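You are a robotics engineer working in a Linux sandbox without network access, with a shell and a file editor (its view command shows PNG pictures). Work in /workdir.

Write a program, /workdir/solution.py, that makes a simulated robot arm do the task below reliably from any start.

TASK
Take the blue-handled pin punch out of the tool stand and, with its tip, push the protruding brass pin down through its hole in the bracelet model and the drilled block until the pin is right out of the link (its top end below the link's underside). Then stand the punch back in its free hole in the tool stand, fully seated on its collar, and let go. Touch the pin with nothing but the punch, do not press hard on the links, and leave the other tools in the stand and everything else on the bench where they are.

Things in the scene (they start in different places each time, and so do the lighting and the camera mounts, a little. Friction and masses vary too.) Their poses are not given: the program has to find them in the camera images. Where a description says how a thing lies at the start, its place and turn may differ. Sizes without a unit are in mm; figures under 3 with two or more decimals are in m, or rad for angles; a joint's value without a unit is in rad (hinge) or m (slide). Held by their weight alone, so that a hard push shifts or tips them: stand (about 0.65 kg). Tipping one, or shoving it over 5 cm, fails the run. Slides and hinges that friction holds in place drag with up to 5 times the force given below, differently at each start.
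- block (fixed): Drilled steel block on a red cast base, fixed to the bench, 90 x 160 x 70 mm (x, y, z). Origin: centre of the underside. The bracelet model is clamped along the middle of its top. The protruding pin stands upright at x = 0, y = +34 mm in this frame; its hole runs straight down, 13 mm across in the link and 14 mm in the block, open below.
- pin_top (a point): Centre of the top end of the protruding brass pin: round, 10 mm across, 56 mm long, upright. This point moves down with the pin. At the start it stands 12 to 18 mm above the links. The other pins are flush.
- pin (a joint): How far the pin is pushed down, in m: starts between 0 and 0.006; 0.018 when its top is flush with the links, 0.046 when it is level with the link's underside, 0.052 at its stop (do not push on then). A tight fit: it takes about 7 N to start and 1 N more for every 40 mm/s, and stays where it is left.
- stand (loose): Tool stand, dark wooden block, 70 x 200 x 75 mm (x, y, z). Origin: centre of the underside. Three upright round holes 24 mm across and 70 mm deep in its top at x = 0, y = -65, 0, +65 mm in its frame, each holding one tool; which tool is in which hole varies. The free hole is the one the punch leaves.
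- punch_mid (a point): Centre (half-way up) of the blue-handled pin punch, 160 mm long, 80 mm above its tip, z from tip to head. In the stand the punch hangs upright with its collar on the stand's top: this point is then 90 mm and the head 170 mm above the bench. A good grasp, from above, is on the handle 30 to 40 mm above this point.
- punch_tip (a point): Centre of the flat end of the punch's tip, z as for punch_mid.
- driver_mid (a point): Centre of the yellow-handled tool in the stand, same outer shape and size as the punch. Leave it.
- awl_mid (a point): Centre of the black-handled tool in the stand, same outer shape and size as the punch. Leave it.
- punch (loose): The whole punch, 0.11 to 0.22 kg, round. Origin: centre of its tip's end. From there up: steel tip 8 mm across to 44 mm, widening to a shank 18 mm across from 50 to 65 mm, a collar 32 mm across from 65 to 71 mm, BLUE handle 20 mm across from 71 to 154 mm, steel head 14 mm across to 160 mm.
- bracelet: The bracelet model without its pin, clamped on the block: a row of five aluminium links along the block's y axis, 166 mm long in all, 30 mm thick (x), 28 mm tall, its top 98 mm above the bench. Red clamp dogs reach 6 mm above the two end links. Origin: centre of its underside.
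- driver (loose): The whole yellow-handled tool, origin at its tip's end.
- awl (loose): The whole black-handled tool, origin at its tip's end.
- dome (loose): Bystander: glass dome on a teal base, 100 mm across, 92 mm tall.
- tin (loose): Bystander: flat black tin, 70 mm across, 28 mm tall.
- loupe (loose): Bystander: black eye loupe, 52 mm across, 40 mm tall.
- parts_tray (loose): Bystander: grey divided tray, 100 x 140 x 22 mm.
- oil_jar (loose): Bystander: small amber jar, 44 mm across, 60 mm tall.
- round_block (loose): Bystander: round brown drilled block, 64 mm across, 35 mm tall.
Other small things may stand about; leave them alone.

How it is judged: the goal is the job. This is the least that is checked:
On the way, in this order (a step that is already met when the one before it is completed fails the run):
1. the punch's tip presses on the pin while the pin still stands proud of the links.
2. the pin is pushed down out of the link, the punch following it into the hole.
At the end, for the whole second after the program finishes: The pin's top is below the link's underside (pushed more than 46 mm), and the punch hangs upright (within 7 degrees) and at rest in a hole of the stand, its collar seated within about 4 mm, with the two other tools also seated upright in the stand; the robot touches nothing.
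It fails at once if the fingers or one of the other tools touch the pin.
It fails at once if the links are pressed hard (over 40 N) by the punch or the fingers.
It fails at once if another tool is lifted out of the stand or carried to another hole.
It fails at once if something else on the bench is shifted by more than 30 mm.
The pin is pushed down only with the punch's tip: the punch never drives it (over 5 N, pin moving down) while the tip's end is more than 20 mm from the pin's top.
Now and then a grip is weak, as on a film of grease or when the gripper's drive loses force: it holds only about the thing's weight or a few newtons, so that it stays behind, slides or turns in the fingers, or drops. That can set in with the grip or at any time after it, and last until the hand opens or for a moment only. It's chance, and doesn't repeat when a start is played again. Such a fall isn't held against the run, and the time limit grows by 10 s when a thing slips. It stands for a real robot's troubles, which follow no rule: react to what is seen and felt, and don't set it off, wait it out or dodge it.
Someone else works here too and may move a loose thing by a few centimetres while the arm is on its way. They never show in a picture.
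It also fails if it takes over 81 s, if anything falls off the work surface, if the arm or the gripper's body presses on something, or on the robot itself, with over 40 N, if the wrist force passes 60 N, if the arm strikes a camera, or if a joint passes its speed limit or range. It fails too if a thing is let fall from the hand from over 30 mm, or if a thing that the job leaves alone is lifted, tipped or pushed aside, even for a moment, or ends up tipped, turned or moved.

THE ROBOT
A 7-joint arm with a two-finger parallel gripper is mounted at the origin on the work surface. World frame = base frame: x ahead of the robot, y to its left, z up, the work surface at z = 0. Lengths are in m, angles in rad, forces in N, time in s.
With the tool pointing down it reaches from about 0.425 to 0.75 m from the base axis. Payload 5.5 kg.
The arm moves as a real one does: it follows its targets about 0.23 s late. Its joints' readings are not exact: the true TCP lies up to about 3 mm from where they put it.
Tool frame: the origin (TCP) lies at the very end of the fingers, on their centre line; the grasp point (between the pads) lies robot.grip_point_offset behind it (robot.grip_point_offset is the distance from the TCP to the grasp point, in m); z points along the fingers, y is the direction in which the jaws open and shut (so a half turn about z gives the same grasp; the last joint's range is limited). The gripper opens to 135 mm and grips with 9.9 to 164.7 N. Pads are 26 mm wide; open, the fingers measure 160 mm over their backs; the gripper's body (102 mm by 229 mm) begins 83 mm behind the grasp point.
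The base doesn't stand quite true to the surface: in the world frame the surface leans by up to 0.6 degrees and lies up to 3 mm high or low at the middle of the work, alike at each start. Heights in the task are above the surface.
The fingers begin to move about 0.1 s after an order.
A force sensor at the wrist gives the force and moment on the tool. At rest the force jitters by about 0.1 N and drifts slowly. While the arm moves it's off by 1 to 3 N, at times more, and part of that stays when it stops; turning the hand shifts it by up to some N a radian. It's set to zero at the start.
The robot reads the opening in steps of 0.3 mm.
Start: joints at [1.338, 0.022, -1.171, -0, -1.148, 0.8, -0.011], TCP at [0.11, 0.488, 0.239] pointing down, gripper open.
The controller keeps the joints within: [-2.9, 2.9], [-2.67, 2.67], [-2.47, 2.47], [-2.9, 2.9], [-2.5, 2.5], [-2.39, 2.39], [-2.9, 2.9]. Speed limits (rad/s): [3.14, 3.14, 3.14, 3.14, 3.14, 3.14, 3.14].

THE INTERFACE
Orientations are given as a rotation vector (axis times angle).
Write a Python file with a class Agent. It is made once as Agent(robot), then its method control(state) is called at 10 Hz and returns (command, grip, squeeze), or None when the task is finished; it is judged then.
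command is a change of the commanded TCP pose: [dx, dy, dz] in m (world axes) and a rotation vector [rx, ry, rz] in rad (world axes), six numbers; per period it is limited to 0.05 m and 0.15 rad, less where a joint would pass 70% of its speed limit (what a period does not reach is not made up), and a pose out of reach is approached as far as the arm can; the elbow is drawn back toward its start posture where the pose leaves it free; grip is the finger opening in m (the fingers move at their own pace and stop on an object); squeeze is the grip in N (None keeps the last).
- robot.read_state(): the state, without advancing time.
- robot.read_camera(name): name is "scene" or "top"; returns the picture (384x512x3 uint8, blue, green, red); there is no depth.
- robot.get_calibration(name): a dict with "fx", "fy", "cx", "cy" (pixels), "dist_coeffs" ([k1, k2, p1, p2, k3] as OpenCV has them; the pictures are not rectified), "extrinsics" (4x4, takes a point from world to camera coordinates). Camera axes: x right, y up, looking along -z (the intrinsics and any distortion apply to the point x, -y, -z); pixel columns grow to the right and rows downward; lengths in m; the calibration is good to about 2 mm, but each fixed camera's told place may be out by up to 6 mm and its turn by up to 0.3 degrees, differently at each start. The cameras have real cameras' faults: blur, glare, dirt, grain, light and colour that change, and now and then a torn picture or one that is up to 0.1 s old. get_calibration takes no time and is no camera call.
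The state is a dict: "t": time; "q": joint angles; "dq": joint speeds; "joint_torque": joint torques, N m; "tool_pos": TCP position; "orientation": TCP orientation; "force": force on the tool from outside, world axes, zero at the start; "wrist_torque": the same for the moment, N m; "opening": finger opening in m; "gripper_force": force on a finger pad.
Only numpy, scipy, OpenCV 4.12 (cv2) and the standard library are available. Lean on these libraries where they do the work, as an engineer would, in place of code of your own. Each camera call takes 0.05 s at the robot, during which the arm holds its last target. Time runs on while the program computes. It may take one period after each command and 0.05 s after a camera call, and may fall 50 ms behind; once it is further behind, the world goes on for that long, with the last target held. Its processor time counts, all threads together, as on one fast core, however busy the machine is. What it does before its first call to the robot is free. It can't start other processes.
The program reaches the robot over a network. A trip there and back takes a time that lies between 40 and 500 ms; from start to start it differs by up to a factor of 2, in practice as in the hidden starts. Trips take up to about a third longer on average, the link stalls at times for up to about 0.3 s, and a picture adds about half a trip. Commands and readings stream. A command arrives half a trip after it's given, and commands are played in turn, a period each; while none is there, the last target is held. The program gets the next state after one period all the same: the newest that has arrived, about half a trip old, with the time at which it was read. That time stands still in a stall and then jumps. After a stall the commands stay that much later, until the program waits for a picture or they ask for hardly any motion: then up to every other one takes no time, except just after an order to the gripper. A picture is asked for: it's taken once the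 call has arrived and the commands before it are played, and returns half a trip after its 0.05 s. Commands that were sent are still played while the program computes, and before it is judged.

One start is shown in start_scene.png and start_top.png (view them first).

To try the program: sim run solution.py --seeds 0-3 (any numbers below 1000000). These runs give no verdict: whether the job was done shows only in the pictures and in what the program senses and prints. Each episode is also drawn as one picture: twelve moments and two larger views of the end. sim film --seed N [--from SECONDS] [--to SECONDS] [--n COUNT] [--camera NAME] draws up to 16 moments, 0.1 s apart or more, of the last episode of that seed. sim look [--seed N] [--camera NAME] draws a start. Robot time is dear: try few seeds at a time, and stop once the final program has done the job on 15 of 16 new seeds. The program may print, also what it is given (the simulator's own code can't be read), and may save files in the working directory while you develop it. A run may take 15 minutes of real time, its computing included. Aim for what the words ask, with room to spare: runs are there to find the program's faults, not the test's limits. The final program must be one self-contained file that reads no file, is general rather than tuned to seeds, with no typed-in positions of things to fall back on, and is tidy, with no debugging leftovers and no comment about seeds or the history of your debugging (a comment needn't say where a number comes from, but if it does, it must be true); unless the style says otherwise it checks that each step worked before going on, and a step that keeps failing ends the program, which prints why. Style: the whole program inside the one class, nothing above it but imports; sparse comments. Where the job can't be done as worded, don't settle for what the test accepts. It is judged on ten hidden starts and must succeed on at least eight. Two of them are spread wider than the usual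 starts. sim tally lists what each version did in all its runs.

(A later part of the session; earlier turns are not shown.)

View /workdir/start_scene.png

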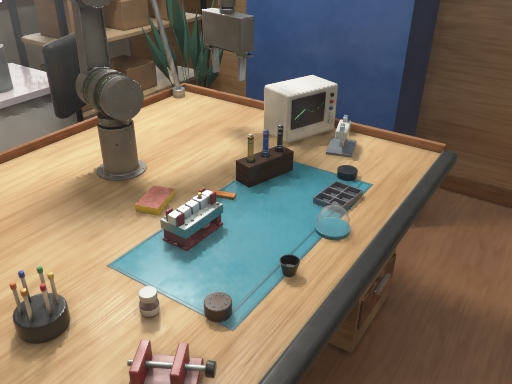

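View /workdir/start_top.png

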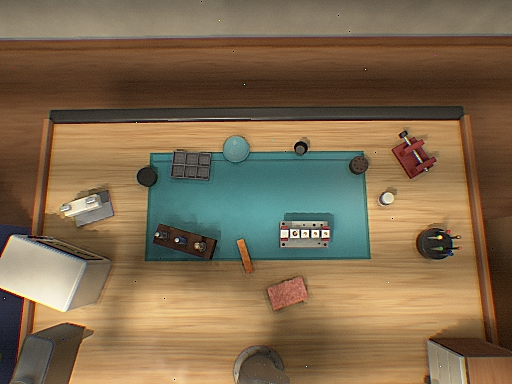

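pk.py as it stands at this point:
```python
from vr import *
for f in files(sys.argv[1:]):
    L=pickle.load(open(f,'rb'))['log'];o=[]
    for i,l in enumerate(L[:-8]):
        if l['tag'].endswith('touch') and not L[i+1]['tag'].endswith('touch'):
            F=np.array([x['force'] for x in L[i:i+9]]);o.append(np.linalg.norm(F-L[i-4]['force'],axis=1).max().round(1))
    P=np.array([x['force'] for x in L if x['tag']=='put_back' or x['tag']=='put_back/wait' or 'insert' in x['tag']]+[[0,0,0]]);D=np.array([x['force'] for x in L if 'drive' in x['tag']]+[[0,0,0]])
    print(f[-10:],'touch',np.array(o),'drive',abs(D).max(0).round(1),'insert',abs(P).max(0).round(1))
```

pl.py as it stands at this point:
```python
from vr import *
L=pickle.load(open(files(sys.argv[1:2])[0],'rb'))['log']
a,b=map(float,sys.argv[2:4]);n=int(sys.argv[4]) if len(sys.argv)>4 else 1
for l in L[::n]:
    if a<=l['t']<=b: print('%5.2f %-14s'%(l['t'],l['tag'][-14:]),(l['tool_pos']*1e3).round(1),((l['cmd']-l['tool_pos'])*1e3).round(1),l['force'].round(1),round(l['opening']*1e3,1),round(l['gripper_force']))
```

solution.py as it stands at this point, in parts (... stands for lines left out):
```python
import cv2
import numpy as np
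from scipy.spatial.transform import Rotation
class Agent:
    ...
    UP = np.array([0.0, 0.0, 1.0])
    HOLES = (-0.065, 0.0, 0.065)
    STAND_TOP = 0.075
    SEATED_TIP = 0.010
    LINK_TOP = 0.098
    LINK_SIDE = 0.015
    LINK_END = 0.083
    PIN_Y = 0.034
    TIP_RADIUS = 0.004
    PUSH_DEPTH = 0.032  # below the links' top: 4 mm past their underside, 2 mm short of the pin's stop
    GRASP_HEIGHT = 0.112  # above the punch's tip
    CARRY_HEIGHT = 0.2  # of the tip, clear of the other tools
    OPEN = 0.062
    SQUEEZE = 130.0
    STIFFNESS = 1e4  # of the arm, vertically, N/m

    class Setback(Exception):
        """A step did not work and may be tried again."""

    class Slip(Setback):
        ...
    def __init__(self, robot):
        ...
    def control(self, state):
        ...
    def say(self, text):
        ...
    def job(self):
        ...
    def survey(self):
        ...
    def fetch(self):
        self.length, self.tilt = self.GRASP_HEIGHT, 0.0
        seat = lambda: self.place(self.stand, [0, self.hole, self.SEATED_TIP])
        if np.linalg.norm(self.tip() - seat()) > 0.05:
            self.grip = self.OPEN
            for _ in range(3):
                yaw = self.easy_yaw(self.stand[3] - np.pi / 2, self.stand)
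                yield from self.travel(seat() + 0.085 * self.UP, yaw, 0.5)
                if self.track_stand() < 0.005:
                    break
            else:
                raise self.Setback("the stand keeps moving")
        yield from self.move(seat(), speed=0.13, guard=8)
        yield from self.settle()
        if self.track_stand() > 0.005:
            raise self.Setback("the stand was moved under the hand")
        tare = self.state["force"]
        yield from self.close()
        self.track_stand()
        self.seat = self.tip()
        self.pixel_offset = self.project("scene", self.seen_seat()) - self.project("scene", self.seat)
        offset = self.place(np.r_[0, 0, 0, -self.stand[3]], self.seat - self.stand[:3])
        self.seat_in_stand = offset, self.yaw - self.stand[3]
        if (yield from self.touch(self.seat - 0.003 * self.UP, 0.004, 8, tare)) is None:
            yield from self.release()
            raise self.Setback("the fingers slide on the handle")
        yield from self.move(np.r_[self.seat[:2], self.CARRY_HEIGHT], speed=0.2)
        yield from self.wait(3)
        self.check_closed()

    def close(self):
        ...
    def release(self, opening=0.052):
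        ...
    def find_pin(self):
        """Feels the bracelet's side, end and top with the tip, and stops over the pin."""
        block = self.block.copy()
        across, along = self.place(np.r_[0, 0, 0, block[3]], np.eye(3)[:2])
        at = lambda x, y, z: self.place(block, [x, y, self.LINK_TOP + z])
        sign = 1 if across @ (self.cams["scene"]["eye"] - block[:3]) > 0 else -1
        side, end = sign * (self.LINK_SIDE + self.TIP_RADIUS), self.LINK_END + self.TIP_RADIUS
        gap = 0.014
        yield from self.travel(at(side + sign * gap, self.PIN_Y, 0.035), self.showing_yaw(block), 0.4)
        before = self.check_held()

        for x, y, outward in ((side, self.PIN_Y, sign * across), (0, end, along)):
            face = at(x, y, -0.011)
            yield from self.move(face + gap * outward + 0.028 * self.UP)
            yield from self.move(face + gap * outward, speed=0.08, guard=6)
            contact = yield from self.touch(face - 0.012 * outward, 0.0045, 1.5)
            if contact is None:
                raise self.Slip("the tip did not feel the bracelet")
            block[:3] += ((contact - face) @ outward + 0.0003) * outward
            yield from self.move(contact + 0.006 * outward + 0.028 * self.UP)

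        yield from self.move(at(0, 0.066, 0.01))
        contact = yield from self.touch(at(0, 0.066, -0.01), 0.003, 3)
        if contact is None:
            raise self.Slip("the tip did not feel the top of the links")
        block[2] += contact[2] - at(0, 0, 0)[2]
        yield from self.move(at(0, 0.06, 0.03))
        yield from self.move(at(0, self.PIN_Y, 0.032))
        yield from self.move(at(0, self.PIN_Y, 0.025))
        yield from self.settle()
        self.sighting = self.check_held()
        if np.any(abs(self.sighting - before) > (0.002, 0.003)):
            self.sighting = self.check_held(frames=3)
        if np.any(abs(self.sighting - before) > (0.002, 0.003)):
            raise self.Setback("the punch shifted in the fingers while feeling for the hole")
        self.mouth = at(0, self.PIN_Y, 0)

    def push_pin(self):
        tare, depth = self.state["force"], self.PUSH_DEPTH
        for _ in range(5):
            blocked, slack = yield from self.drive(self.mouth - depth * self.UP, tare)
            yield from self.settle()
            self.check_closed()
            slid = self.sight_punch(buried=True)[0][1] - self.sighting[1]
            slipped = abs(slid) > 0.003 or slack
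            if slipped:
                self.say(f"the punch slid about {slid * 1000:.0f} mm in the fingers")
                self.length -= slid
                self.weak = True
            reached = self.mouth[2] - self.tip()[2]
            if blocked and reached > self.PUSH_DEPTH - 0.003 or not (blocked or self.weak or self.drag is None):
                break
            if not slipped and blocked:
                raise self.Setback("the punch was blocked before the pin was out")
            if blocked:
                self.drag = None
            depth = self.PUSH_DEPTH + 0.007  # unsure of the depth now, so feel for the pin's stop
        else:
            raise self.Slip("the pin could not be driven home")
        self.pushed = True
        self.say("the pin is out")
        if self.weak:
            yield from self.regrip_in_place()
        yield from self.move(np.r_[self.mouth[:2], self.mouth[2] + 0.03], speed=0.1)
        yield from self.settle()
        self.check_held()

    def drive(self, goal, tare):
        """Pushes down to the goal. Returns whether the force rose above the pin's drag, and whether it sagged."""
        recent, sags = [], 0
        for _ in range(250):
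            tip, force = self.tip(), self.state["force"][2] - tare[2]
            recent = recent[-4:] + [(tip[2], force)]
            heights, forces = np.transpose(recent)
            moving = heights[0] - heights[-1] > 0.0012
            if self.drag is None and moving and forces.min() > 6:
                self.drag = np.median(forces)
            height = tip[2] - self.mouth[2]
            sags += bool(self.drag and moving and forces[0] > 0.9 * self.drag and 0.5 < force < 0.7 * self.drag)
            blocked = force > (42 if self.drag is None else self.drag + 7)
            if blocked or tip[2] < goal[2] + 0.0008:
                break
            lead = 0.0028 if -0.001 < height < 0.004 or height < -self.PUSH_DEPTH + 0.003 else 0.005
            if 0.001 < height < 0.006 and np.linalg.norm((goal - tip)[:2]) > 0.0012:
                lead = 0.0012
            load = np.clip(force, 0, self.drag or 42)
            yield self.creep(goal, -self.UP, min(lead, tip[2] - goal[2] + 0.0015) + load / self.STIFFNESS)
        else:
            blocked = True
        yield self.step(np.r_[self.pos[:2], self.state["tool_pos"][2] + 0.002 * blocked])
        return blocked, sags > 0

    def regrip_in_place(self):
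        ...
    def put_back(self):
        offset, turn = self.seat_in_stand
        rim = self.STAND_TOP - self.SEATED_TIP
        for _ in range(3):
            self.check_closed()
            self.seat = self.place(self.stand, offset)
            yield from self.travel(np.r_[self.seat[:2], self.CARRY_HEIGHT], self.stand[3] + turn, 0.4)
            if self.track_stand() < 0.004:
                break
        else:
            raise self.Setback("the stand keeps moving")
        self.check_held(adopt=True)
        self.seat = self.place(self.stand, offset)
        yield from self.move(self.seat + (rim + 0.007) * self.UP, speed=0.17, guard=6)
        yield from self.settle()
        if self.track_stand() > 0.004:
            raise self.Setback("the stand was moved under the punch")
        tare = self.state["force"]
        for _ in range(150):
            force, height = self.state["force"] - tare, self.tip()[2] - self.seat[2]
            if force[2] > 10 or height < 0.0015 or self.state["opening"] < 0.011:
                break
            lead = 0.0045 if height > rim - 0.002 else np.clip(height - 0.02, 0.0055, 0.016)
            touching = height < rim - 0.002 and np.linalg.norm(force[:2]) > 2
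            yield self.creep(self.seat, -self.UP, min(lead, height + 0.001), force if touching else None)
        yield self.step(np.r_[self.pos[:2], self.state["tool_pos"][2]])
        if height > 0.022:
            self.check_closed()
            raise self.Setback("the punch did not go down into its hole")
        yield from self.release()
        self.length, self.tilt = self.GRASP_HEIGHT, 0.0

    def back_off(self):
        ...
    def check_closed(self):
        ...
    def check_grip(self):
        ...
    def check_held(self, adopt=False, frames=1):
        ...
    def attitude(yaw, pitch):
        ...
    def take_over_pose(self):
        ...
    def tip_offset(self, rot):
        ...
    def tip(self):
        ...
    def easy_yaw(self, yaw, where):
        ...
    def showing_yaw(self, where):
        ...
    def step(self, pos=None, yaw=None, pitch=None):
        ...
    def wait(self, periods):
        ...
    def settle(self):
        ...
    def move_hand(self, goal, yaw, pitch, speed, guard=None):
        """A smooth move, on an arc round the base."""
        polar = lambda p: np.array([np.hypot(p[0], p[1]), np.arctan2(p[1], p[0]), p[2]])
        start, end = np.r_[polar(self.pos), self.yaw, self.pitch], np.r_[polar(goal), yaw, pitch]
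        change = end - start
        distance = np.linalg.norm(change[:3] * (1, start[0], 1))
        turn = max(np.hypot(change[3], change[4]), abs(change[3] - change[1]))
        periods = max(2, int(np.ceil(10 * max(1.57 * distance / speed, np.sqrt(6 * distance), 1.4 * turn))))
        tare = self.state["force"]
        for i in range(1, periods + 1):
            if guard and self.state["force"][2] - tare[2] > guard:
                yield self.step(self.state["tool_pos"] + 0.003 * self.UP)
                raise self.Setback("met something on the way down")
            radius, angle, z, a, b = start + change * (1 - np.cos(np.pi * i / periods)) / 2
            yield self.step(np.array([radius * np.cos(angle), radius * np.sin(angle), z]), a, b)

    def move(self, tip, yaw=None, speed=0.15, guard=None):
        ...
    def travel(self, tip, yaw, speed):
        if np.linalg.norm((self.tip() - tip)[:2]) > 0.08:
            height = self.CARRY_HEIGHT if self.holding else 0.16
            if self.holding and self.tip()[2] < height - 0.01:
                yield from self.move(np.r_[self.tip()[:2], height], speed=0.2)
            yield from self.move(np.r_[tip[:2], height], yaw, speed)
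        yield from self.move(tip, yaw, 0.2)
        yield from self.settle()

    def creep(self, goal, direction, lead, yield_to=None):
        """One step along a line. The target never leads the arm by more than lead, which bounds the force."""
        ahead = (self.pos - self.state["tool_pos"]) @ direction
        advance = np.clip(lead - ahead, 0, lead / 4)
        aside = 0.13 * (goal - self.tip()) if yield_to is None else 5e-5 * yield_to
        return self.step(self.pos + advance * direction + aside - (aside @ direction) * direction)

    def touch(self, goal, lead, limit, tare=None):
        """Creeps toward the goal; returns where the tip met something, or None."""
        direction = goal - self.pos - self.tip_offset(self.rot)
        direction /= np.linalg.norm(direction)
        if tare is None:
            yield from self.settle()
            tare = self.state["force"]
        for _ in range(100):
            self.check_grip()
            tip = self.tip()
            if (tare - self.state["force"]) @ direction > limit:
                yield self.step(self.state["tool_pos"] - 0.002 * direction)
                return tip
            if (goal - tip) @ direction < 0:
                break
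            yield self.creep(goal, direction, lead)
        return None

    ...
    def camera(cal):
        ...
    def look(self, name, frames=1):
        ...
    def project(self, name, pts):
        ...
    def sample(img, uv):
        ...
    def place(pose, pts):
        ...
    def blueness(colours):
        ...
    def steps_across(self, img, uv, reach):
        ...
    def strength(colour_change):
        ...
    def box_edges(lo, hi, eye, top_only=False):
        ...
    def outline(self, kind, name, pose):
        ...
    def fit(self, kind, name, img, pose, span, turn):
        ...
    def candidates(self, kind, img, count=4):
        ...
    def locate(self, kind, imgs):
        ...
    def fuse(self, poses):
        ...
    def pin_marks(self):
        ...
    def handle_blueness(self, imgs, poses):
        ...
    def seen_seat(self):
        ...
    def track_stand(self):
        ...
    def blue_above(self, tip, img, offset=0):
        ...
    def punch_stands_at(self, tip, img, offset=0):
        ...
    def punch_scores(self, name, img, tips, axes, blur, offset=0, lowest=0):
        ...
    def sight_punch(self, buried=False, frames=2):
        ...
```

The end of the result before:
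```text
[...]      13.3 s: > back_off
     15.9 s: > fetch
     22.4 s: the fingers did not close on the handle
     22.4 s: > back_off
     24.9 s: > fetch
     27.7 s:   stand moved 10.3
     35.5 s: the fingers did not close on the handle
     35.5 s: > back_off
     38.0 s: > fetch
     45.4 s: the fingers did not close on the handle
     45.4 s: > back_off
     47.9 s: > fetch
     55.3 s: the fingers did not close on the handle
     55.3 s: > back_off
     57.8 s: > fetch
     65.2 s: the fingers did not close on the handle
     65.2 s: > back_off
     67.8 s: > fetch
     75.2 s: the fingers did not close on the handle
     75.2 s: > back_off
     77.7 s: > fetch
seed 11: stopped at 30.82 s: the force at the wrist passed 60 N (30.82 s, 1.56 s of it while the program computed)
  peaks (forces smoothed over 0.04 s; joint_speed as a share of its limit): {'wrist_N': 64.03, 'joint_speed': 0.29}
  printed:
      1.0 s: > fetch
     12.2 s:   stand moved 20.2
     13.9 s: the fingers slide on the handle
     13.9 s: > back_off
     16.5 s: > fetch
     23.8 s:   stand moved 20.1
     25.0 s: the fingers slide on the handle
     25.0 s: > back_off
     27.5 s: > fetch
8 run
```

```bash
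cd /workdir; ls pics log; sim film --seed 4 --from 3 --to 14 --n 12;  sim film --seed 11 --from 7 --to 31 --n 16; python3 pk.py 873972478 065205564 587787204 426653365 400679907
```

```text
log:
e1799222658917309462.pkl
e1799222659870606494.pkl
e1799222660765520104.pkl
r1799222989893363444.pkl
r1799222996128293244.pkl
r1799222996170372474.pkl
r1799223010316644652.pkl
r1799223214065205564.pkl
r1799223215587787204.pkl
r1799223215873972478.pkl
r1799223222448752411.pkl
r1799223243400679907.pkl
r1799223243426653365.pkl
r1799223259542524182.pkl

pics:
film_15_0.png
film_15_1.png
film_15_2.png
film_19_0.png
film_19_1.png
film_19_2.png
film_19_3.png
film_27_10.png
film_27_11.png
film_27_4.png
film_27_5.png
film_27_6.png
film_27_7.png
film_27_8.png
film_27_9.png
look_1.png
look_2.png
picture: /workdir/pics/part_0_4.png
picture: /workdir/pics/part_1_11.png
972478.pkl touch [46.7 10.1  6.7 12.5] drive [ 2.6  2.3 10.9] insert [0.5 0.9 2.1]
205564.pkl touch [39.6  6.2 15.3 17.8] drive [0.9 2.  8. ] insert [0.5 0.9 1.8]
787204.pkl touch [26.6  8.  12.5 12.5] drive [ 2.4  1.4 10.5] insert [0.6 0.7 2.2]
653365.pkl touch [30.9  7.2 10.9 11.6] drive [ 2.6  2.5 11.4] insert [1.1 0.8 1.4]
679907.pkl touch [24.8  6.4  7.2 27.8] drive [ 2.5  1.7 11. ] insert [0.5 0.6 2. ]
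```

View /workdir/pics/part_0_4.png

View /workdir/pics/part_1_11.png

```bash
cd /workdir; python3 pl.py 448752411 1 14 4; python3 pl.py 542524182 5 14 2; python3 pl.py 400679907 23 27
```

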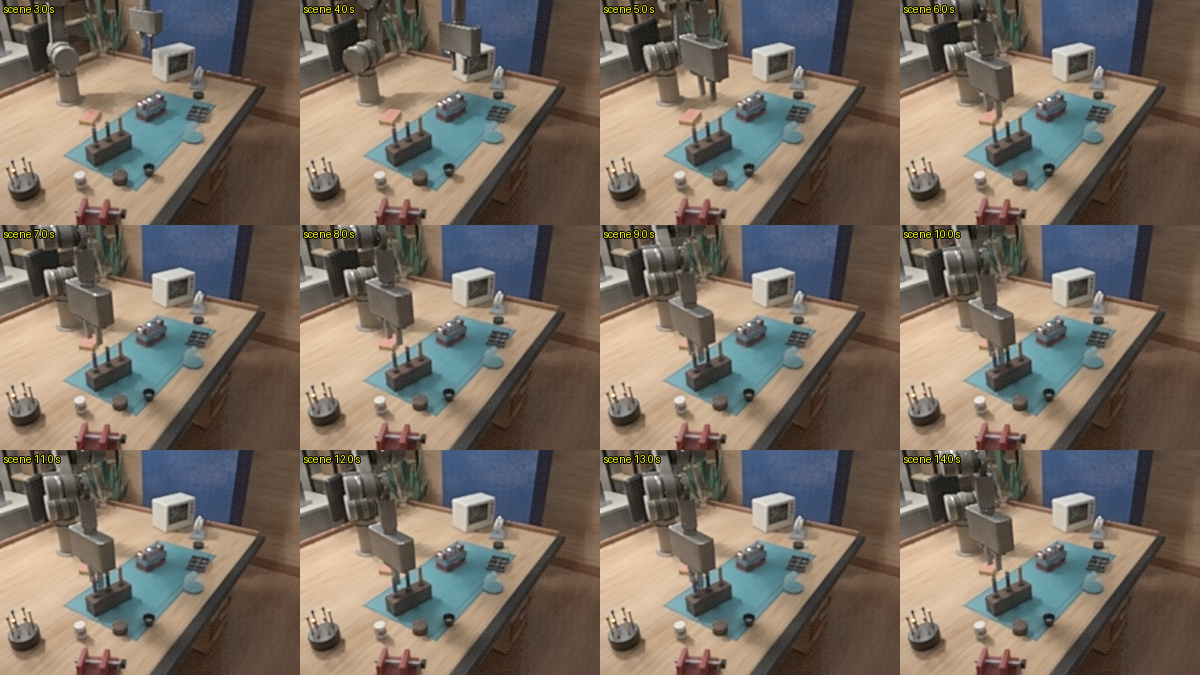

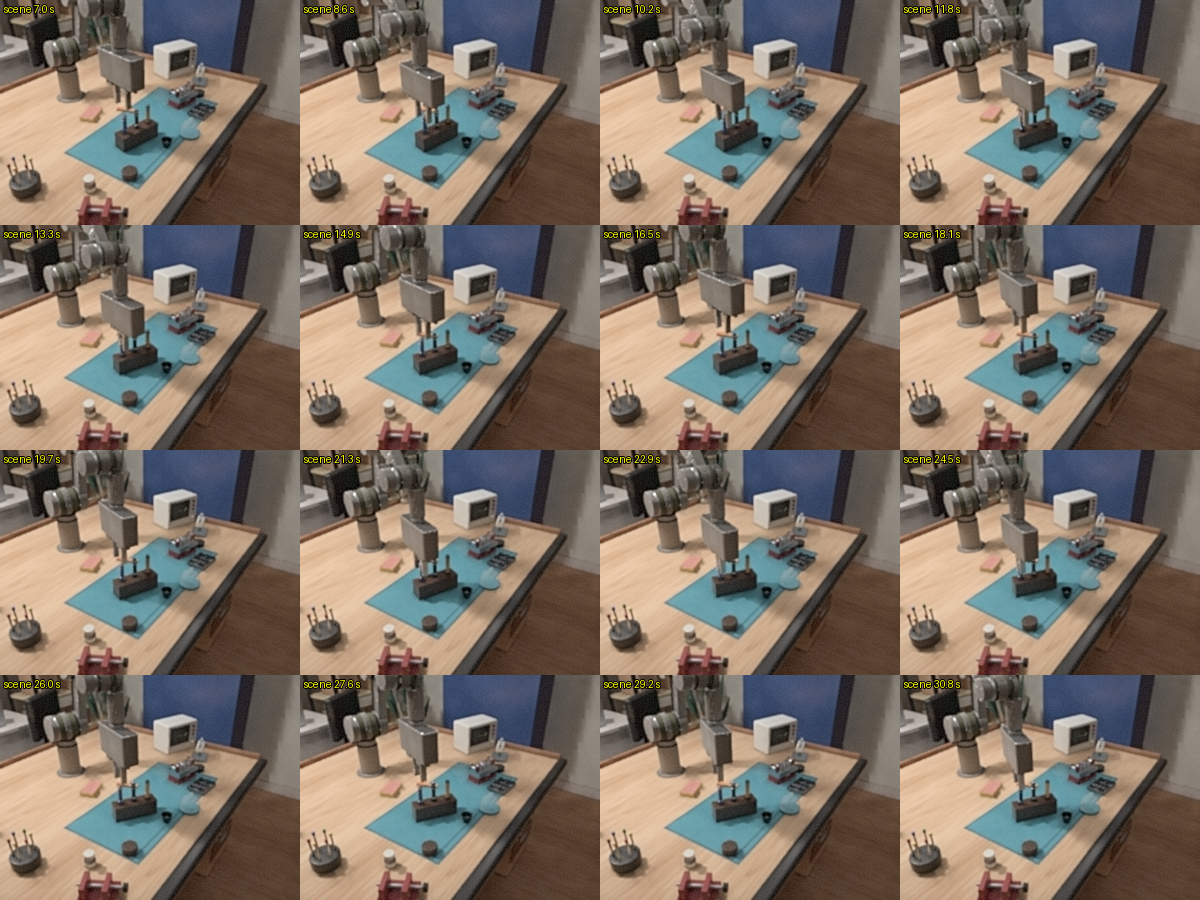

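```text
 2.26 move/move_hand [111.2 487.1 238. ] [59.4 -9.4  1.4] [-0.4  0.2 -0.1] 108.5 0
 2.65 move/move_hand [157.8 482.3 242. ] [135.7 -49.3   0.4] [-0.7  0.   0.9] 62.1 0
 3.06 move/move_hand [272.5 445.3 244.7] [ 169.1 -125.6    1.7] [ 0.2  0.3 -1. ] 62.1 0
 3.46 move/move_hand [418.5 345.8 248.6] [ 134.8 -211.     2.3] [ 2.  -0.5 -1. ] 62.1 0
 3.86 move/move_hand [532.3 183.5 252.9] [  55.6 -257.4    2.3] [0.4 0.1 0.7] 62.1 0
 4.26 move/move_hand [576.7  -4.3 256.8] [ -16.2 -236.9    1.7] [ 0.8 -3.8 -1.5] 62.1 0
 4.64 move/move_hand [ 569.7 -130.6  259.4] [ -44.4 -198.4    0.9] [ 1.6 -0.7 -0.6] 62.1 0
 5.05 move/move_hand [ 532.2 -262.4  262. ] [-12.5 -77.6 -13.7] [ 0.2  0.4 -0.9] 62.1 0
 5.47 move/move_hand [ 509.5 -309.6  260.9] [ 10.2 -30.4 -62.2] [-0.3 -0.4 -0.4] 62.1 0
 5.86 /travel/settle [ 508.9 -312.7  219.1] [ 10.8 -27.3 -23.6] [-0.4 -0.4 -0.4] 62.1 0
 6.26 /travel/settle [ 507.9 -312.2  196.6] [ 11.8 -27.7  -1.1] [-0.1 -0.1  0. ] 62.1 0
 6.64 /travel/settle [ 508.1 -311.5  195.5] [ 11.6 -28.4  -0. ] [0.  0.  0.2] 62.1 0
 7.06 /travel/settle [ 508.  -311.5  195.5] [ 11.7 -28.5   0. ] [ 0.1 -0.1  0.3] 62.1 0
 7.75 move/move_hand [ 507.9 -311.4  195.4] [ 11.8 -28.5  -6.7] [ 0.1 -0.1  0. ] 62.1 0
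 8.15 move/move_hand [ 508.1 -311.5  189.1] [ 11.7 -28.5 -42.2] [-0.  -0.7  0.8] 62.1 0
 8.55 move/move_hand [ 506.7 -310.6  152.1] [ 13.  -29.3 -39.9] [-0.9  0.  -0.4] 62.1 0
 8.94 fetch/settle   [ 508.4 -311.7  118.9] [ 11.4 -28.3  -8.4] [ 0.5  0.3 -0.7] 62.1 0
 9.35 fetch/settle   [ 508.5 -311.7  112.1] [ 11.3 -28.2  -1.6] [-0.2  0.1  0.3] 62.1 0
 9.73 fetch/settle   [ 508.3 -311.6  110.5] [ 11.5 -28.4  -0. ] [ 0.  -0.1  0.2] 62.1 0
10.15 fetch/settle   [ 508.4 -311.7  110.3] [ 11.4 -28.3   0.2] [-0. -0.  0.] 62.1 0
10.81 fetch/close    [ 508.5 -311.7  110.2] [ 11.2 -28.2   0.3] [-0.  -0.1 -0. ] 62.1 0
11.21 fetch/close    [ 507.9 -311.4  110.1] [ 11.9 -28.6   0.4] [0. 0. 0.] 13.5 0
11.61 fetch/close    [ 507.7 -311.2  110.1] [ 12.1 -28.7   0.4] [-0.   0.   0.1] 0.3 0
12.00 fetch/close    [ 507.6 -311.2  110. ] [ 12.2 -28.8   0.5] [0.1 0.  0.1] 0.3 0
12.41 /close/release [ 508.1 -311.5  110. ] [ 11.7 -28.5   0.5] [0.1 0.  0.3] 0.3 0
12.81 /close/release [ 507.5 -312.   109.4] [ 12.2 -28.    1.1] [0.  0.  0.3] 42.2 0
13.21 _off/move_hand [ 507.9 -312.2  110.3] [ 11.8 -27.8  43.2] [ 0.   0.4 -0.3] 51.8 0
13.61 _off/move_hand [ 508.1 -312.3  141.5] [ 11.6 -27.6  55.1] [-0.1  0.7 -1.2] 51.8 0
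 5.17 el/settle/wait [ 573.3 -166.5  237.4] [  8.  -13.2 -41.9] [-0.3 -0.2 -1.2] 62.1 0
 5.38 /travel/settle [ 574.4 -167.2  224.4] [  6.9 -12.5 -28.9] [ 0.9 -0.4  0.1] 62.1 0
 5.54 /travel/settle [ 573.4 -166.9  208.3] [  8.  -12.7 -12.8] [-0.  -0.1 -0.9] 62.1 0
 5.79 /travel/settle [ 573.2 -166.   197.3] [  8.1 -13.6  -1.8] [-0.3 -0.2 -0.3] 62.1 0
 6.00 /travel/settle [ 573.2 -166.   196.1] [  8.2 -13.6  -0.6] [ 0.   0.1 -0. ] 62.1 0
 6.17 /travel/settle [ 573.1 -166.   195.8] [  8.2 -13.6  -0.3] [ 0.1 -0.1 -0.1] 62.1 0
 6.39 /travel/settle [ 573.1 -166.   195.8] [  8.2 -13.6  -0.3] [ 0.   0.1 -0.1] 62.1 0
 6.58 /travel/settle [ 573.1 -166.   195.8] [  8.3 -13.6  -0.3] [-0.   0.1 -0.2] 62.1 0
 6.79 /travel/settle [ 573.  -166.   195.7] [  8.3 -13.6  -0.2] [ 0.1 -0.  -0.1] 62.1 0
 7.26 move/move_hand [ 573.  -166.   195.7] [  8.4 -13.7  -7. ] [ 0.  -0.1 -0.1] 62.1 0
 7.47 move/move_hand [ 573.3 -166.1  195.7] [  8.  -13.6 -25. ] [-0.2  0.2  0.3] 62.1 0
 7.67 move/move_hand [ 573.  -166.   189.9] [  8.3 -13.6 -42.9] [ 0.4 -0.3  0.6] 62.1 0
 7.88 move/move_hand [ 572.1 -165.7  173.9] [  9.3 -13.9 -48.7] [-0.1 -0.3  0.6] 62.1 0
 8.07 move/move_hand [ 571.5 -165.5  152.4] [  9.8 -14.1 -40.1] [0.3 0.1 0. ] 62.1 0
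 8.27 ch/settle/wait [ 572.7 -165.9  132.7] [  8.6 -13.8 -22.2] [-0.3  0.4 -0.2] 62.1 0
 8.47 fetch/settle   [ 573.4 -166.1  118.8] [  7.9 -13.6  -8.3] [ 0.1 -0.2 -0.1] 62.1 0
 8.65 fetch/settle   [ 573.7 -166.2  114.6] [  7.6 -13.5  -4.1] [-0.3 -0.1  0.3] 62.1 0
 8.87 fetch/settle   [ 573.6 -166.1  112.5] [  7.8 -13.5  -2. ] [-0.3  0.  -0.2] 62.1 0
 9.07 fetch/settle   [ 573.3 -166.1  111.1] [  8.  -13.6  -0.6] [ 0.1 -0.1  0. ] 62.1 0
 9.28 fetch/settle   [ 573.3 -166.1  110.8] [  8.  -13.6  -0.3] [ 0.  -0.3 -0.1] 62.1 0
 9.47 fetch/settle   [ 573.3 -166.1  110.6] [  8.  -13.6  -0.1] [ 0.1 -0.1 -0.2] 62.1 0
 9.68 fetch/settle   [ 573.4 -166.1  110.6] [  7.9 -13.6  -0.1] [ 0.  -0.2 -0.2] 62.1 0
 9.87 fetch/settle   [ 573.4 -166.1  110.5] [  7.9 -13.5  -0. ] [ 0.  -0.2 -0. ] 62.1 0
10.32 fetch/close    [ 573.5 -166.1  110.5] [  7.8 -13.5   0. ] [-0.1 -0.1 -0. ] 62.1 0
10.50 fetch/close    [ 573.5 -166.1  110.5] [  7.8 -13.5   0. ] [ 0.6 -0.4 -0. ] 57.6 0
10.72 fetch/close    [ 573.5 -166.1  110.4] [  7.8 -13.5   0.1] [-2.  -0.6  0. ] 17.4 96
10.91 fetch/touch    [ 573.2 -166.   110.3] [  7.7 -12.8  -0.3] [-0.4 -0.  -1.6] 16.7 125
12.35 fetch/touch    [ 573.2 -166.   110.3] [  6.8 -11.3  -1.5] [-0.4 -0.1 -1.7] 16.7 125
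12.54 fetch/touch    [ 573.  -166.6  110.3] [ 6.1 -9.1 -2.6] [-0.3 -0.3 -1.8] 16.7 125
12.76 fetch/touch    [ 572.3 -166.5  110. ] [ 6.1 -7.6 -3.4] [ 0.2 -0.1 -0.9] 16.7 125
12.96 fetch/release  [ 570.9 -166.   108.8] [ 7.5 -8.  -2.2] [ 3.4  1.3 20.9] 16.7 126
13.16 fetch/release  [ 570.  -164.9  107.6] [ 8.4 -9.1 -1. ] [ 0.3  0.1 -0.9] 20.9 0
13.35 _off/move_hand [ 568.1 -162.7  104.9] [ 10.3 -11.3   5.1] [-0.   0.  -0.2] 49.9 0
13.56 _off/move_hand [ 569.3 -161.5  106.2] [  9.  -12.5  28.4] [ 0.1 -0.  -0. ] 51.8 0
13.76 _off/move_hand [ 569.8 -161.1  106.9] [  8.6 -13.   62.3] [ 0.6 -0.3  0.2] 51.8 0
13.96 _off/move_hand [ 569.9 -161.   117.4] [  8.4 -13.   76.3] [-0.8  0.3 -1.4] 51.8 0
23.00 find_pin/touch [ 477.3 -131.4  209.1] [-0.3 -1.  -3. ] [-0.3  0.2 -1.2] 18.7 130
23.10 find_pin/touch [ 477.3 -131.6  209. ] [-0.4 -0.9 -3. ] [-0.2  0.1 -1.1] 18.7 130
23.19 find_pin/touch [ 477.3 -131.8  209.1] [-0.5 -0.7 -3. ] [-0.3 -0.  -1.5] 18.7 130
23.30 find_pin/touch [ 477.4 -132.   209.1] [-0.5 -0.4 -3. ] [-0.1 -0.1 -1.5] 18.7 130
23.40 find_pin/touch [ 477.4 -132.2  209.1] [-0.6 -0.2 -3. ] [-0.2  0.2 -1.3] 18.7 130
23.50 find_pin/touch [ 477.4 -132.2  209.1] [-0.6 -0.1 -3. ] [ 0.   0.  -0.6] 18.7 130
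23.58 find_pin/touch [ 476.8 -132.1  208.3] [ 0.  -0.2 -3. ] [ 0.   0.1 -1.2] 18.7 130
23.68 find_pin/touch [ 476.1 -131.9  207.5] [ 0.8 -0.4 -2.9] [ 0.   0.2 -1.5] 18.7 130
23.80 find_pin/touch [ 475.7 -131.8  206.8] [ 1.5 -0.5 -3. ] [-0.1  0.  -1.7] 18.7 130
23.89 find_pin/touch [ 476.1 -131.9  206.5] [ 1.3 -0.4 -3. ] [-0.1 -0.1 -1.5] 18.7 130
24.00 find_pin/touch [ 476.5 -132.   205.9] [ 0.9 -0.3 -3. ] [ 0.  -0.1 -1.5] 18.7 130
24.10 find_pin/touch [ 476.6 -132.1  205.3] [ 0.9 -0.2 -3. ] [-0.2 -0.1 -1.5] 18.7 130
24.19 find_pin/touch [ 476.7 -132.1  204.7] [ 0.9 -0.2 -3. ] [-0.2 -0.2 -1.6] 18.7 130
24.30 find_pin/touch [ 476.8 -132.1  204.2] [ 0.9 -0.1 -3. ] [-0.1 -0.1 -1.3] 18.7 130
24.40 find_pin/touch [ 477.3 -132.3  203.8] [ 0.3  0.1 -3. ] [ 0.1 -0.2 -1.3] 18.7 130
24.50 find_pin/touch [ 477.5 -132.3  203.3] [ 0.1  0.2 -3. ] [ 0.1 -0.1 -1.6] 18.7 130
24.60 find_pin/touch [ 477.5 -132.3  202.8] [-0.   0.3 -3. ] [ 0.1 -0.1 -1.5] 18.7 130
24.69 find_pin/touch [ 477.6 -132.4  202.3] [-0.2  0.4 -3. ] [-0.1 -0.2 -1.2] 18.7 130
24.80 find_pin/touch [ 477.6 -132.4  201.8] [-0.2  0.5 -3. ] [-0.1 -0.  -1.2] 18.7 130
24.88 find_pin/touch [ 477.6 -132.3  201.3] [-0.3  0.5 -3. ] [-0.2 -0.  -1.5] 18.7 130
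25.00 find_pin/touch [ 477.5 -132.3  200.6] [-0.2  0.5 -3. ] [-0.3  0.  -1.4] 18.7 130
25.10 find_pin/touch [ 477.4 -132.3  199.9] [-0.2  0.6 -3. ] [-0.2 -0.1 -1.4] 18.7 130
25.20 find_pin/touch [ 477.3 -132.3  199.2] [-0.1  0.6 -3. ] [-0.1  0.2 -1.3] 18.7 130
25.30 find_pin/touch [ 477.2 -132.2  198.5] [ 0.   0.6 -3. ] [-0.2  0.  -1.3] 18.7 130
25.40 find_pin/touch [ 477.1 -132.2  197.8] [ 0.1  0.6 -3. ] [-0.2 -0.1 -1.3] 18.7 130
25.49 find_pin/touch [ 477.  -132.2  197.1] [ 0.2  0.6 -3. ] [-0.1 -0.1 -1.2] 18.7 130
25.59 find_pin/touch [ 477.  -132.2  196.5] [0. 0. 2.] [-1.1 -0.   8.2] 18.7 130
25.69 move/move_hand [ 477.1 -132.2  196.4] [ 0.1 -0.5  4.8] [-1.9  0.2 18.3] 18.7 130
25.79 move/move_hand [ 477.1 -132.2  196.3] [ 0.5 -1.8 11.9] [-2.4  0.3 26.3] 18.7 130
25.89 move/move_hand [ 477.2 -132.2  196.4] [ 0.9 -3.4 20.5] [-4.4  0.9 24.3] 18.7 130
25.98 move/move_hand [ 477.2 -132.2  196.4] [ 1.3 -4.8 27.5] [-4.3  0.9 24.5] 18.7 130
26.07 move/move_hand [ 477.3 -132.3  196.4] [ 1.4 -5.2 30.1] [-2.9  0.4 12.2] 18.7 130
26.07 move/move_hand [ 477.3 -132.3  196.4] [ 2.4 -8.9 30.4] [-2.9  0.4 12.2] 18.7 130
26.30 move/move_hand [ 480.  -133.1  210.9] [  2.2 -16.9  16.6] [-0.  -0.1 -1.2] 18.7 130
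26.39 move/move_hand [ 480.5 -134.1  217.9] [  4.  -24.8  10.4] [ 0.1 -0.1 -1.3] 18.7 130
26.50 move/move_hand [ 480.6 -135.8  223.2] [  4.9 -26.8   5.3] [ 0.1  0.2 -0.7] 18.7 130
26.58 move/move_hand [ 480.4 -137.8  225.4] [  5.1 -24.8   1.4] [-0.2  0.5 -1.3] 18.7 130
26.70 move/move_hand [ 479.8 -143.4  226.7] [  5.7 -19.2  -3.4] [-0.9  0.2 -2. ] 18.7 130
26.80 move/move_hand [ 481.6 -150.5  227.5] [  3.8 -12.1  -6. ] [-0.2 -1.3 -1.7] 18.7 130
26.90 in/settle/wait [ 483.7 -156.6  228.2] [ 1.7 -6.  -6.6] [ 0.5 -0.5 -0.7] 18.7 130
27.00 in/settle/wait [ 484.5 -159.9  227.7] [ 0.9 -2.7 -6.1] [ 0.2 -0.4 -0.8] 18.7 130
```

```bash
cd /workdir; python3 - <<'E'
s=open('solution.py').read()
def rep(a,b):
    global s
    assert s.count(a)==1,(a,s.count(a));s=s.replace(a,b)
rep("OPEN = 0.062","OPEN = 0.1")
rep("distance = np.linalg.norm(change[:3] * (1, start[0], 1))","distance = np.linalg.norm(change[:3] * (1, max(start[0], end[0]), 1))")
rep("seat() + 0.085 * self.UP, yaw, 0.5)","seat() + 0.085 * self.UP, yaw, 0.46)")
rep('''        yield from self.move(tip, yaw, 0.2)
        yield from self.settle()
''','''        for _ in range(3):
            yield from self.move(tip, yaw, 0.2)
            yield from self.settle()
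            rot = Rotation.from_rotvec(self.state["orientation"])
            if np.linalg.norm(self.state["tool_pos"] - self.pos) < 0.004 and (rot * self.rot.inv()).magnitude() < 0.02:
                return
            self.pos, self.rot = np.array(self.state["tool_pos"]), rot
        raise self.Setback("the arm does not reach its goal")
''')
rep('''    def creep(self, goal, direction, lead, yield_to=None):''','''    def creep(self, goal, direction, lead, speed=1.0, yield_to=None):''')
rep("advance = np.clip(lead - ahead, 0, lead / 4)","advance = np.clip(lead - ahead, 0, min(lead / 4, speed / 10))")
rep("min(lead, height + 0.001), force if touching else None)","min(lead, height + 0.001), yield_to=force if touching else None)")
rep("def touch(self, goal, lead, limit, tare=None):","def touch(self, goal, lead, speed, limit, tare=None):")
rep('''            tare = self.state["force"]
        for _ in range(100):''','''            tare = self.state["force"]
            yield self.step(self.pos + 0.6 * lead * direction)
        for _ in range(100):''')
rep("yield self.creep(goal, direction, lead)\n","yield self.creep(goal, direction, lead, speed)\n")
rep("self.UP, 0.004, 8, tare)","self.UP, 0.0025, 0.005, 7, tare)")
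rep("outward, 0.0045, 1.5)","outward, 0.0045, 0.008, 1.5)")
rep("-0.01), 0.003, 3)","-0.01), 0.003, 0.004, 2)")
rep('''            lead = 0.0028 if -0.001 < height < 0.004 or height < -self.PUSH_DEPTH + 0.003 else 0.005
''','''            wary = -0.001 < height < 0.005 or height < -self.PUSH_DEPTH + 0.003  # near the rim or the stop
            lead, speed = (0.0028, 0.004) if wary else (0.0055, 0.012)
''')
rep("0.0015) + load / self.STIFFNESS)","0.0015) + load / self.STIFFNESS, speed)")
rep('''depth * self.UP, tare)
            yield from self.settle()''','''depth * self.UP, tare)
            yield from self.wait(3)''')
open('solution.py','w').write(s)
E
cat solution.py hooks.py > dev.py; cat > run.sh <<'E'
sim run ${2:-dev.py} --seeds $1 | grep -v -e drawn -e ': > ' | sed 's/peaks (.*):/peaks/' | tee -a runs.txt
E
sh run.sh 10-17; sh run.sh 4
```

```text
seed 10: ran (54.73 s, 1.41 s of it while the program computed)
  peaks {'wrist_N': 11.99, 'joint_speed': 0.23}
  printed:
     15.3 s:   sight [1.  0.6] tilt -0.2 score 1.55
     29.6 s:   sight [1.1 0.3] tilt -0.8 score 1.59
     29.6 s:   pin corr [-0.4  1.4  3.5]
     36.8 s:   drive (np.False_, False) drag 12.1 depth 31.2 rim err [ 0.5 -0.6]
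     37.6 s:   sight [-1.7  1.5] tilt 2.3 score 1.76
     37.6 s: the pin is out
     39.4 s:   sight [ 1. -0.] tilt -0.7 score 1.63
     42.9 s:   sight [ 0.6 -0.2] tilt -0.5 score 1.91
     53.4 s: done: the pin is out and the punch is back in the stand
    /workdir/log/r1799223340585678919.pkl drag 12.070471650853772
seed 11: ran (59.75 s, 1.62 s of it while the program computed)
  peaks {'wrist_N': 19.63, 'joint_speed': 0.23}
  printed:
     11.2 s:   stand moved 5.1
     19.0 s:   sight [-2.  -0.2] tilt 0.0 score 1.10
     32.9 s:   sight [-1.7 -0. ] tilt -0.2 score 1.05
     32.9 s:   pin corr [ 6.4 -0.7  2.9]
     41.0 s:   drive (np.False_, False) drag 11.6 depth 31.3 rim err [0.2 0.1]
     41.9 s:   sight [-2.   0.1] tilt 0.2 score 1.17
     41.9 s: the pin is out
     43.7 s:   sight [-1.1 -0.2] tilt -0.9 score 1.06
     48.0 s:   sight [-0.1 -0.2] tilt -0.5 score 1.76
     58.4 s: done: the pin is out and the punch is back in the stand
    /workdir/log/r1799223344327976216.pkl drag 11.62447084616541
seed 12: ran (54.26 s, 1.37 s of it while the program computed)
  peaks {'wrist_N': 20.95, 'joint_speed': 0.24}
  printed:
     14.2 s:   sight [ 1.5 -1.3] tilt 0.1 score 1.31
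     29.7 s:   sight [ 0.4 -1.4] tilt 1.6 score 1.28
     29.7 s:   pin corr [-0.3 -1.7 -0.9]
     37.4 s:   drive (np.False_, False) drag 12.3 depth 32.0 rim err [ 0.7 -0.5]
     38.3 s:   sight [ 1.4 -1. ] tilt 0.9 score 1.22
     38.3 s: the pin is out
     40.0 s:   sight [ 1.2 -1.4] tilt 0.6 score 1.31
     42.9 s:   stand moved 2.1
     43.1 s:   sight [ 1.6 -1.1] tilt -0.5 score 1.87
     52.9 s: done: the pin is out and the punch is back in the stand
    /workdir/log/r1799223343032464789.pkl drag 12.252855203583227
seed 13: ran (54.38 s, 1.38 s of it while the program computed)
  peaks {'wrist_N': 21.64, 'joint_speed': 0.27}
  printed:
     13.9 s:   sight [-1. -0.] tilt 0.8 score 1.95
     30.1 s:   sight [-0.3 -0.2] tilt 0.1 score 1.83
     30.1 s:   pin corr [-2.1  4.1 -2.7]
     37.0 s:   drive (np.False_, False) drag 12.0 depth 31.6 rim err [ 1.1 -0.3]
     37.8 s:   sight [ 0. -0.] tilt 0.0 score 1.70
     37.8 s: the pin is out
     39.6 s:   sight [-0.2 -0.8] tilt -0.3 score 1.90
     43.1 s:   sight [ 0.2 -1.3] tilt 0.8 score 1.24
     53.0 s: done: the pin is out and the punch is back in the stand
    /workdir/log/r1799223342691943805.pkl drag 11.994273081434507
seed 14: ran (57.88 s, 1.37 s of it while the program computed)
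  peaks {'wrist_N': 10.9, 'joint_speed': 0.32}
  printed:
     14.1 s:   sight [-4.1 -0. ] tilt -0.1 score 1.29
     29.7 s:   sight [-4.5  0.3] tilt 0.3 score 1.33
     29.7 s:   pin corr [ 3.4  2.8 -2.1]
     41.0 s:   drive (np.False_, False) drag 10.7 depth 31.2 rim err [-0.2  0.1]
     41.8 s:   sight [-4.2 -0. ] tilt 0.1 score 1.15
     41.8 s: the pin is out
     43.6 s:   sight [-3.9 -0.3] tilt -0.8 score 1.48
     47.0 s:   sight [-2.3  0.6] tilt -0.5 score 1.37
     56.5 s: done: the pin is out and the punch is back in the stand
    /workdir/log/r1799223374994413070.pkl drag 10.73456877916511
seed 15: ran (52.32 s, 1.38 s of it while the program computed)
  peaks {'wrist_N': 11.44, 'joint_speed': 0.24}
  printed:
     15.7 s:   sight [0.3 1.2] tilt 0.0 score 0.85
     29.4 s:   sight [0.2 1.7] tilt 0.1 score 1.09
     29.4 s:   pin corr [ 0.9 -0.5  3.7]
     35.9 s:   drive (np.False_, False) drag 12.0 depth 31.3 rim err [0.1 0. ]
     36.8 s:   sight [0.7 2. ] tilt 0.0 score 1.04
     36.8 s: the pin is out
     38.4 s:   sight [0.4 1.5] tilt 0.0 score 0.97
     42.0 s:   sight [-0.6 -0.2] tilt -0.2 score 1.05
     51.0 s: done: the pin is out and the punch is back in the stand
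    /workdir/log/r1799223374019377793.pkl drag 11.967543379367669
seed 16: ran (51.04 s, 1.4 s of it while the program computed)
  peaks {'wrist_N': 26.9, 'joint_speed': 0.25}
  printed:
     13.0 s:   sight [ 1.6 -0.8] tilt -0.2 score 1.56
     28.2 s:   sight [ 1.6 -1.1] tilt 0.0 score 1.46
     28.2 s:   pin corr [ 0.2  1.8 -1.2]
     34.2 s:   drive (np.False_, False) drag 12.2 depth 32.0 rim err [0.2 0. ]
     34.8 s:   sight [ 1.  -0.5] tilt 0.7 score 1.40
     34.8 s: the pin is out
     36.6 s:   sight [ 1.1 -1.4] tilt 0.0 score 1.45
     40.3 s:   sight [ 0.7 -0.2] tilt 0.0 score 1.91
     49.7 s: done: the pin is out and the punch is back in the stand
    /workdir/log/r1799223374151359157.pkl drag 12.153652325805078
seed 17: ran (52.15 s, 1.43 s of it while the program computed)
  peaks {'wrist_N': 17.44, 'joint_speed': 0.27}
  printed:
     16.2 s:   sight [-4.3  4.1] tilt -0.7 score 1.83
     29.0 s:   sight [-5.   4.8] tilt -0.2 score 1.84
     29.0 s:   pin corr [ 6.2 -0.8  4.7]
     35.3 s:   drive (np.False_, False) drag 12.0 depth 32.0 rim err [-0.4 -0.1]
     36.0 s:   sight [-4.5  4. ] tilt -0.5 score 1.94
     36.0 s: the pin is out
     37.6 s:   sight [-5.1  4.5] tilt 0.1 score 1.92
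     41.8 s:   sight [-2.6  2.5] tilt -0.2 score 1.57
     50.8 s: done: the pin is out and the punch is back in the stand
    /workdir/log/r1799223376317775906.pkl drag 11.980641264079237
8 run
seed 4: ran (55.96 s, 1.38 s of it while the program computed)
  peaks {'wrist_N': 15.95, 'joint_speed': 0.23}
  printed:
     10.9 s:   stand moved 2.8
     16.9 s:   sight [-1.2  1.2] tilt -0.6 score 1.92
     30.4 s:   sight [-2.2  1.5] tilt -0.1 score 1.92
     30.4 s:   pin corr [ 4.9 -0.2  3.5]
     37.6 s:   drive (np.False_, False) drag 12.0 depth 31.7 rim err [-0.7 -0.2]
     38.5 s:   sight [-2.2  0.9] tilt 0.1 score 1.42
     38.5 s: the pin is out
     40.4 s:   sight [-2.2  0.7] tilt -0.1 score 1.94
     44.2 s:   sight [-0.8  1.5] tilt -0.3 score 1.47
     54.6 s: done: the pin is out and the punch is back in the stand
    /workdir/log/r1799223411458220771.pkl drag 11.955480141855762
1 run
```

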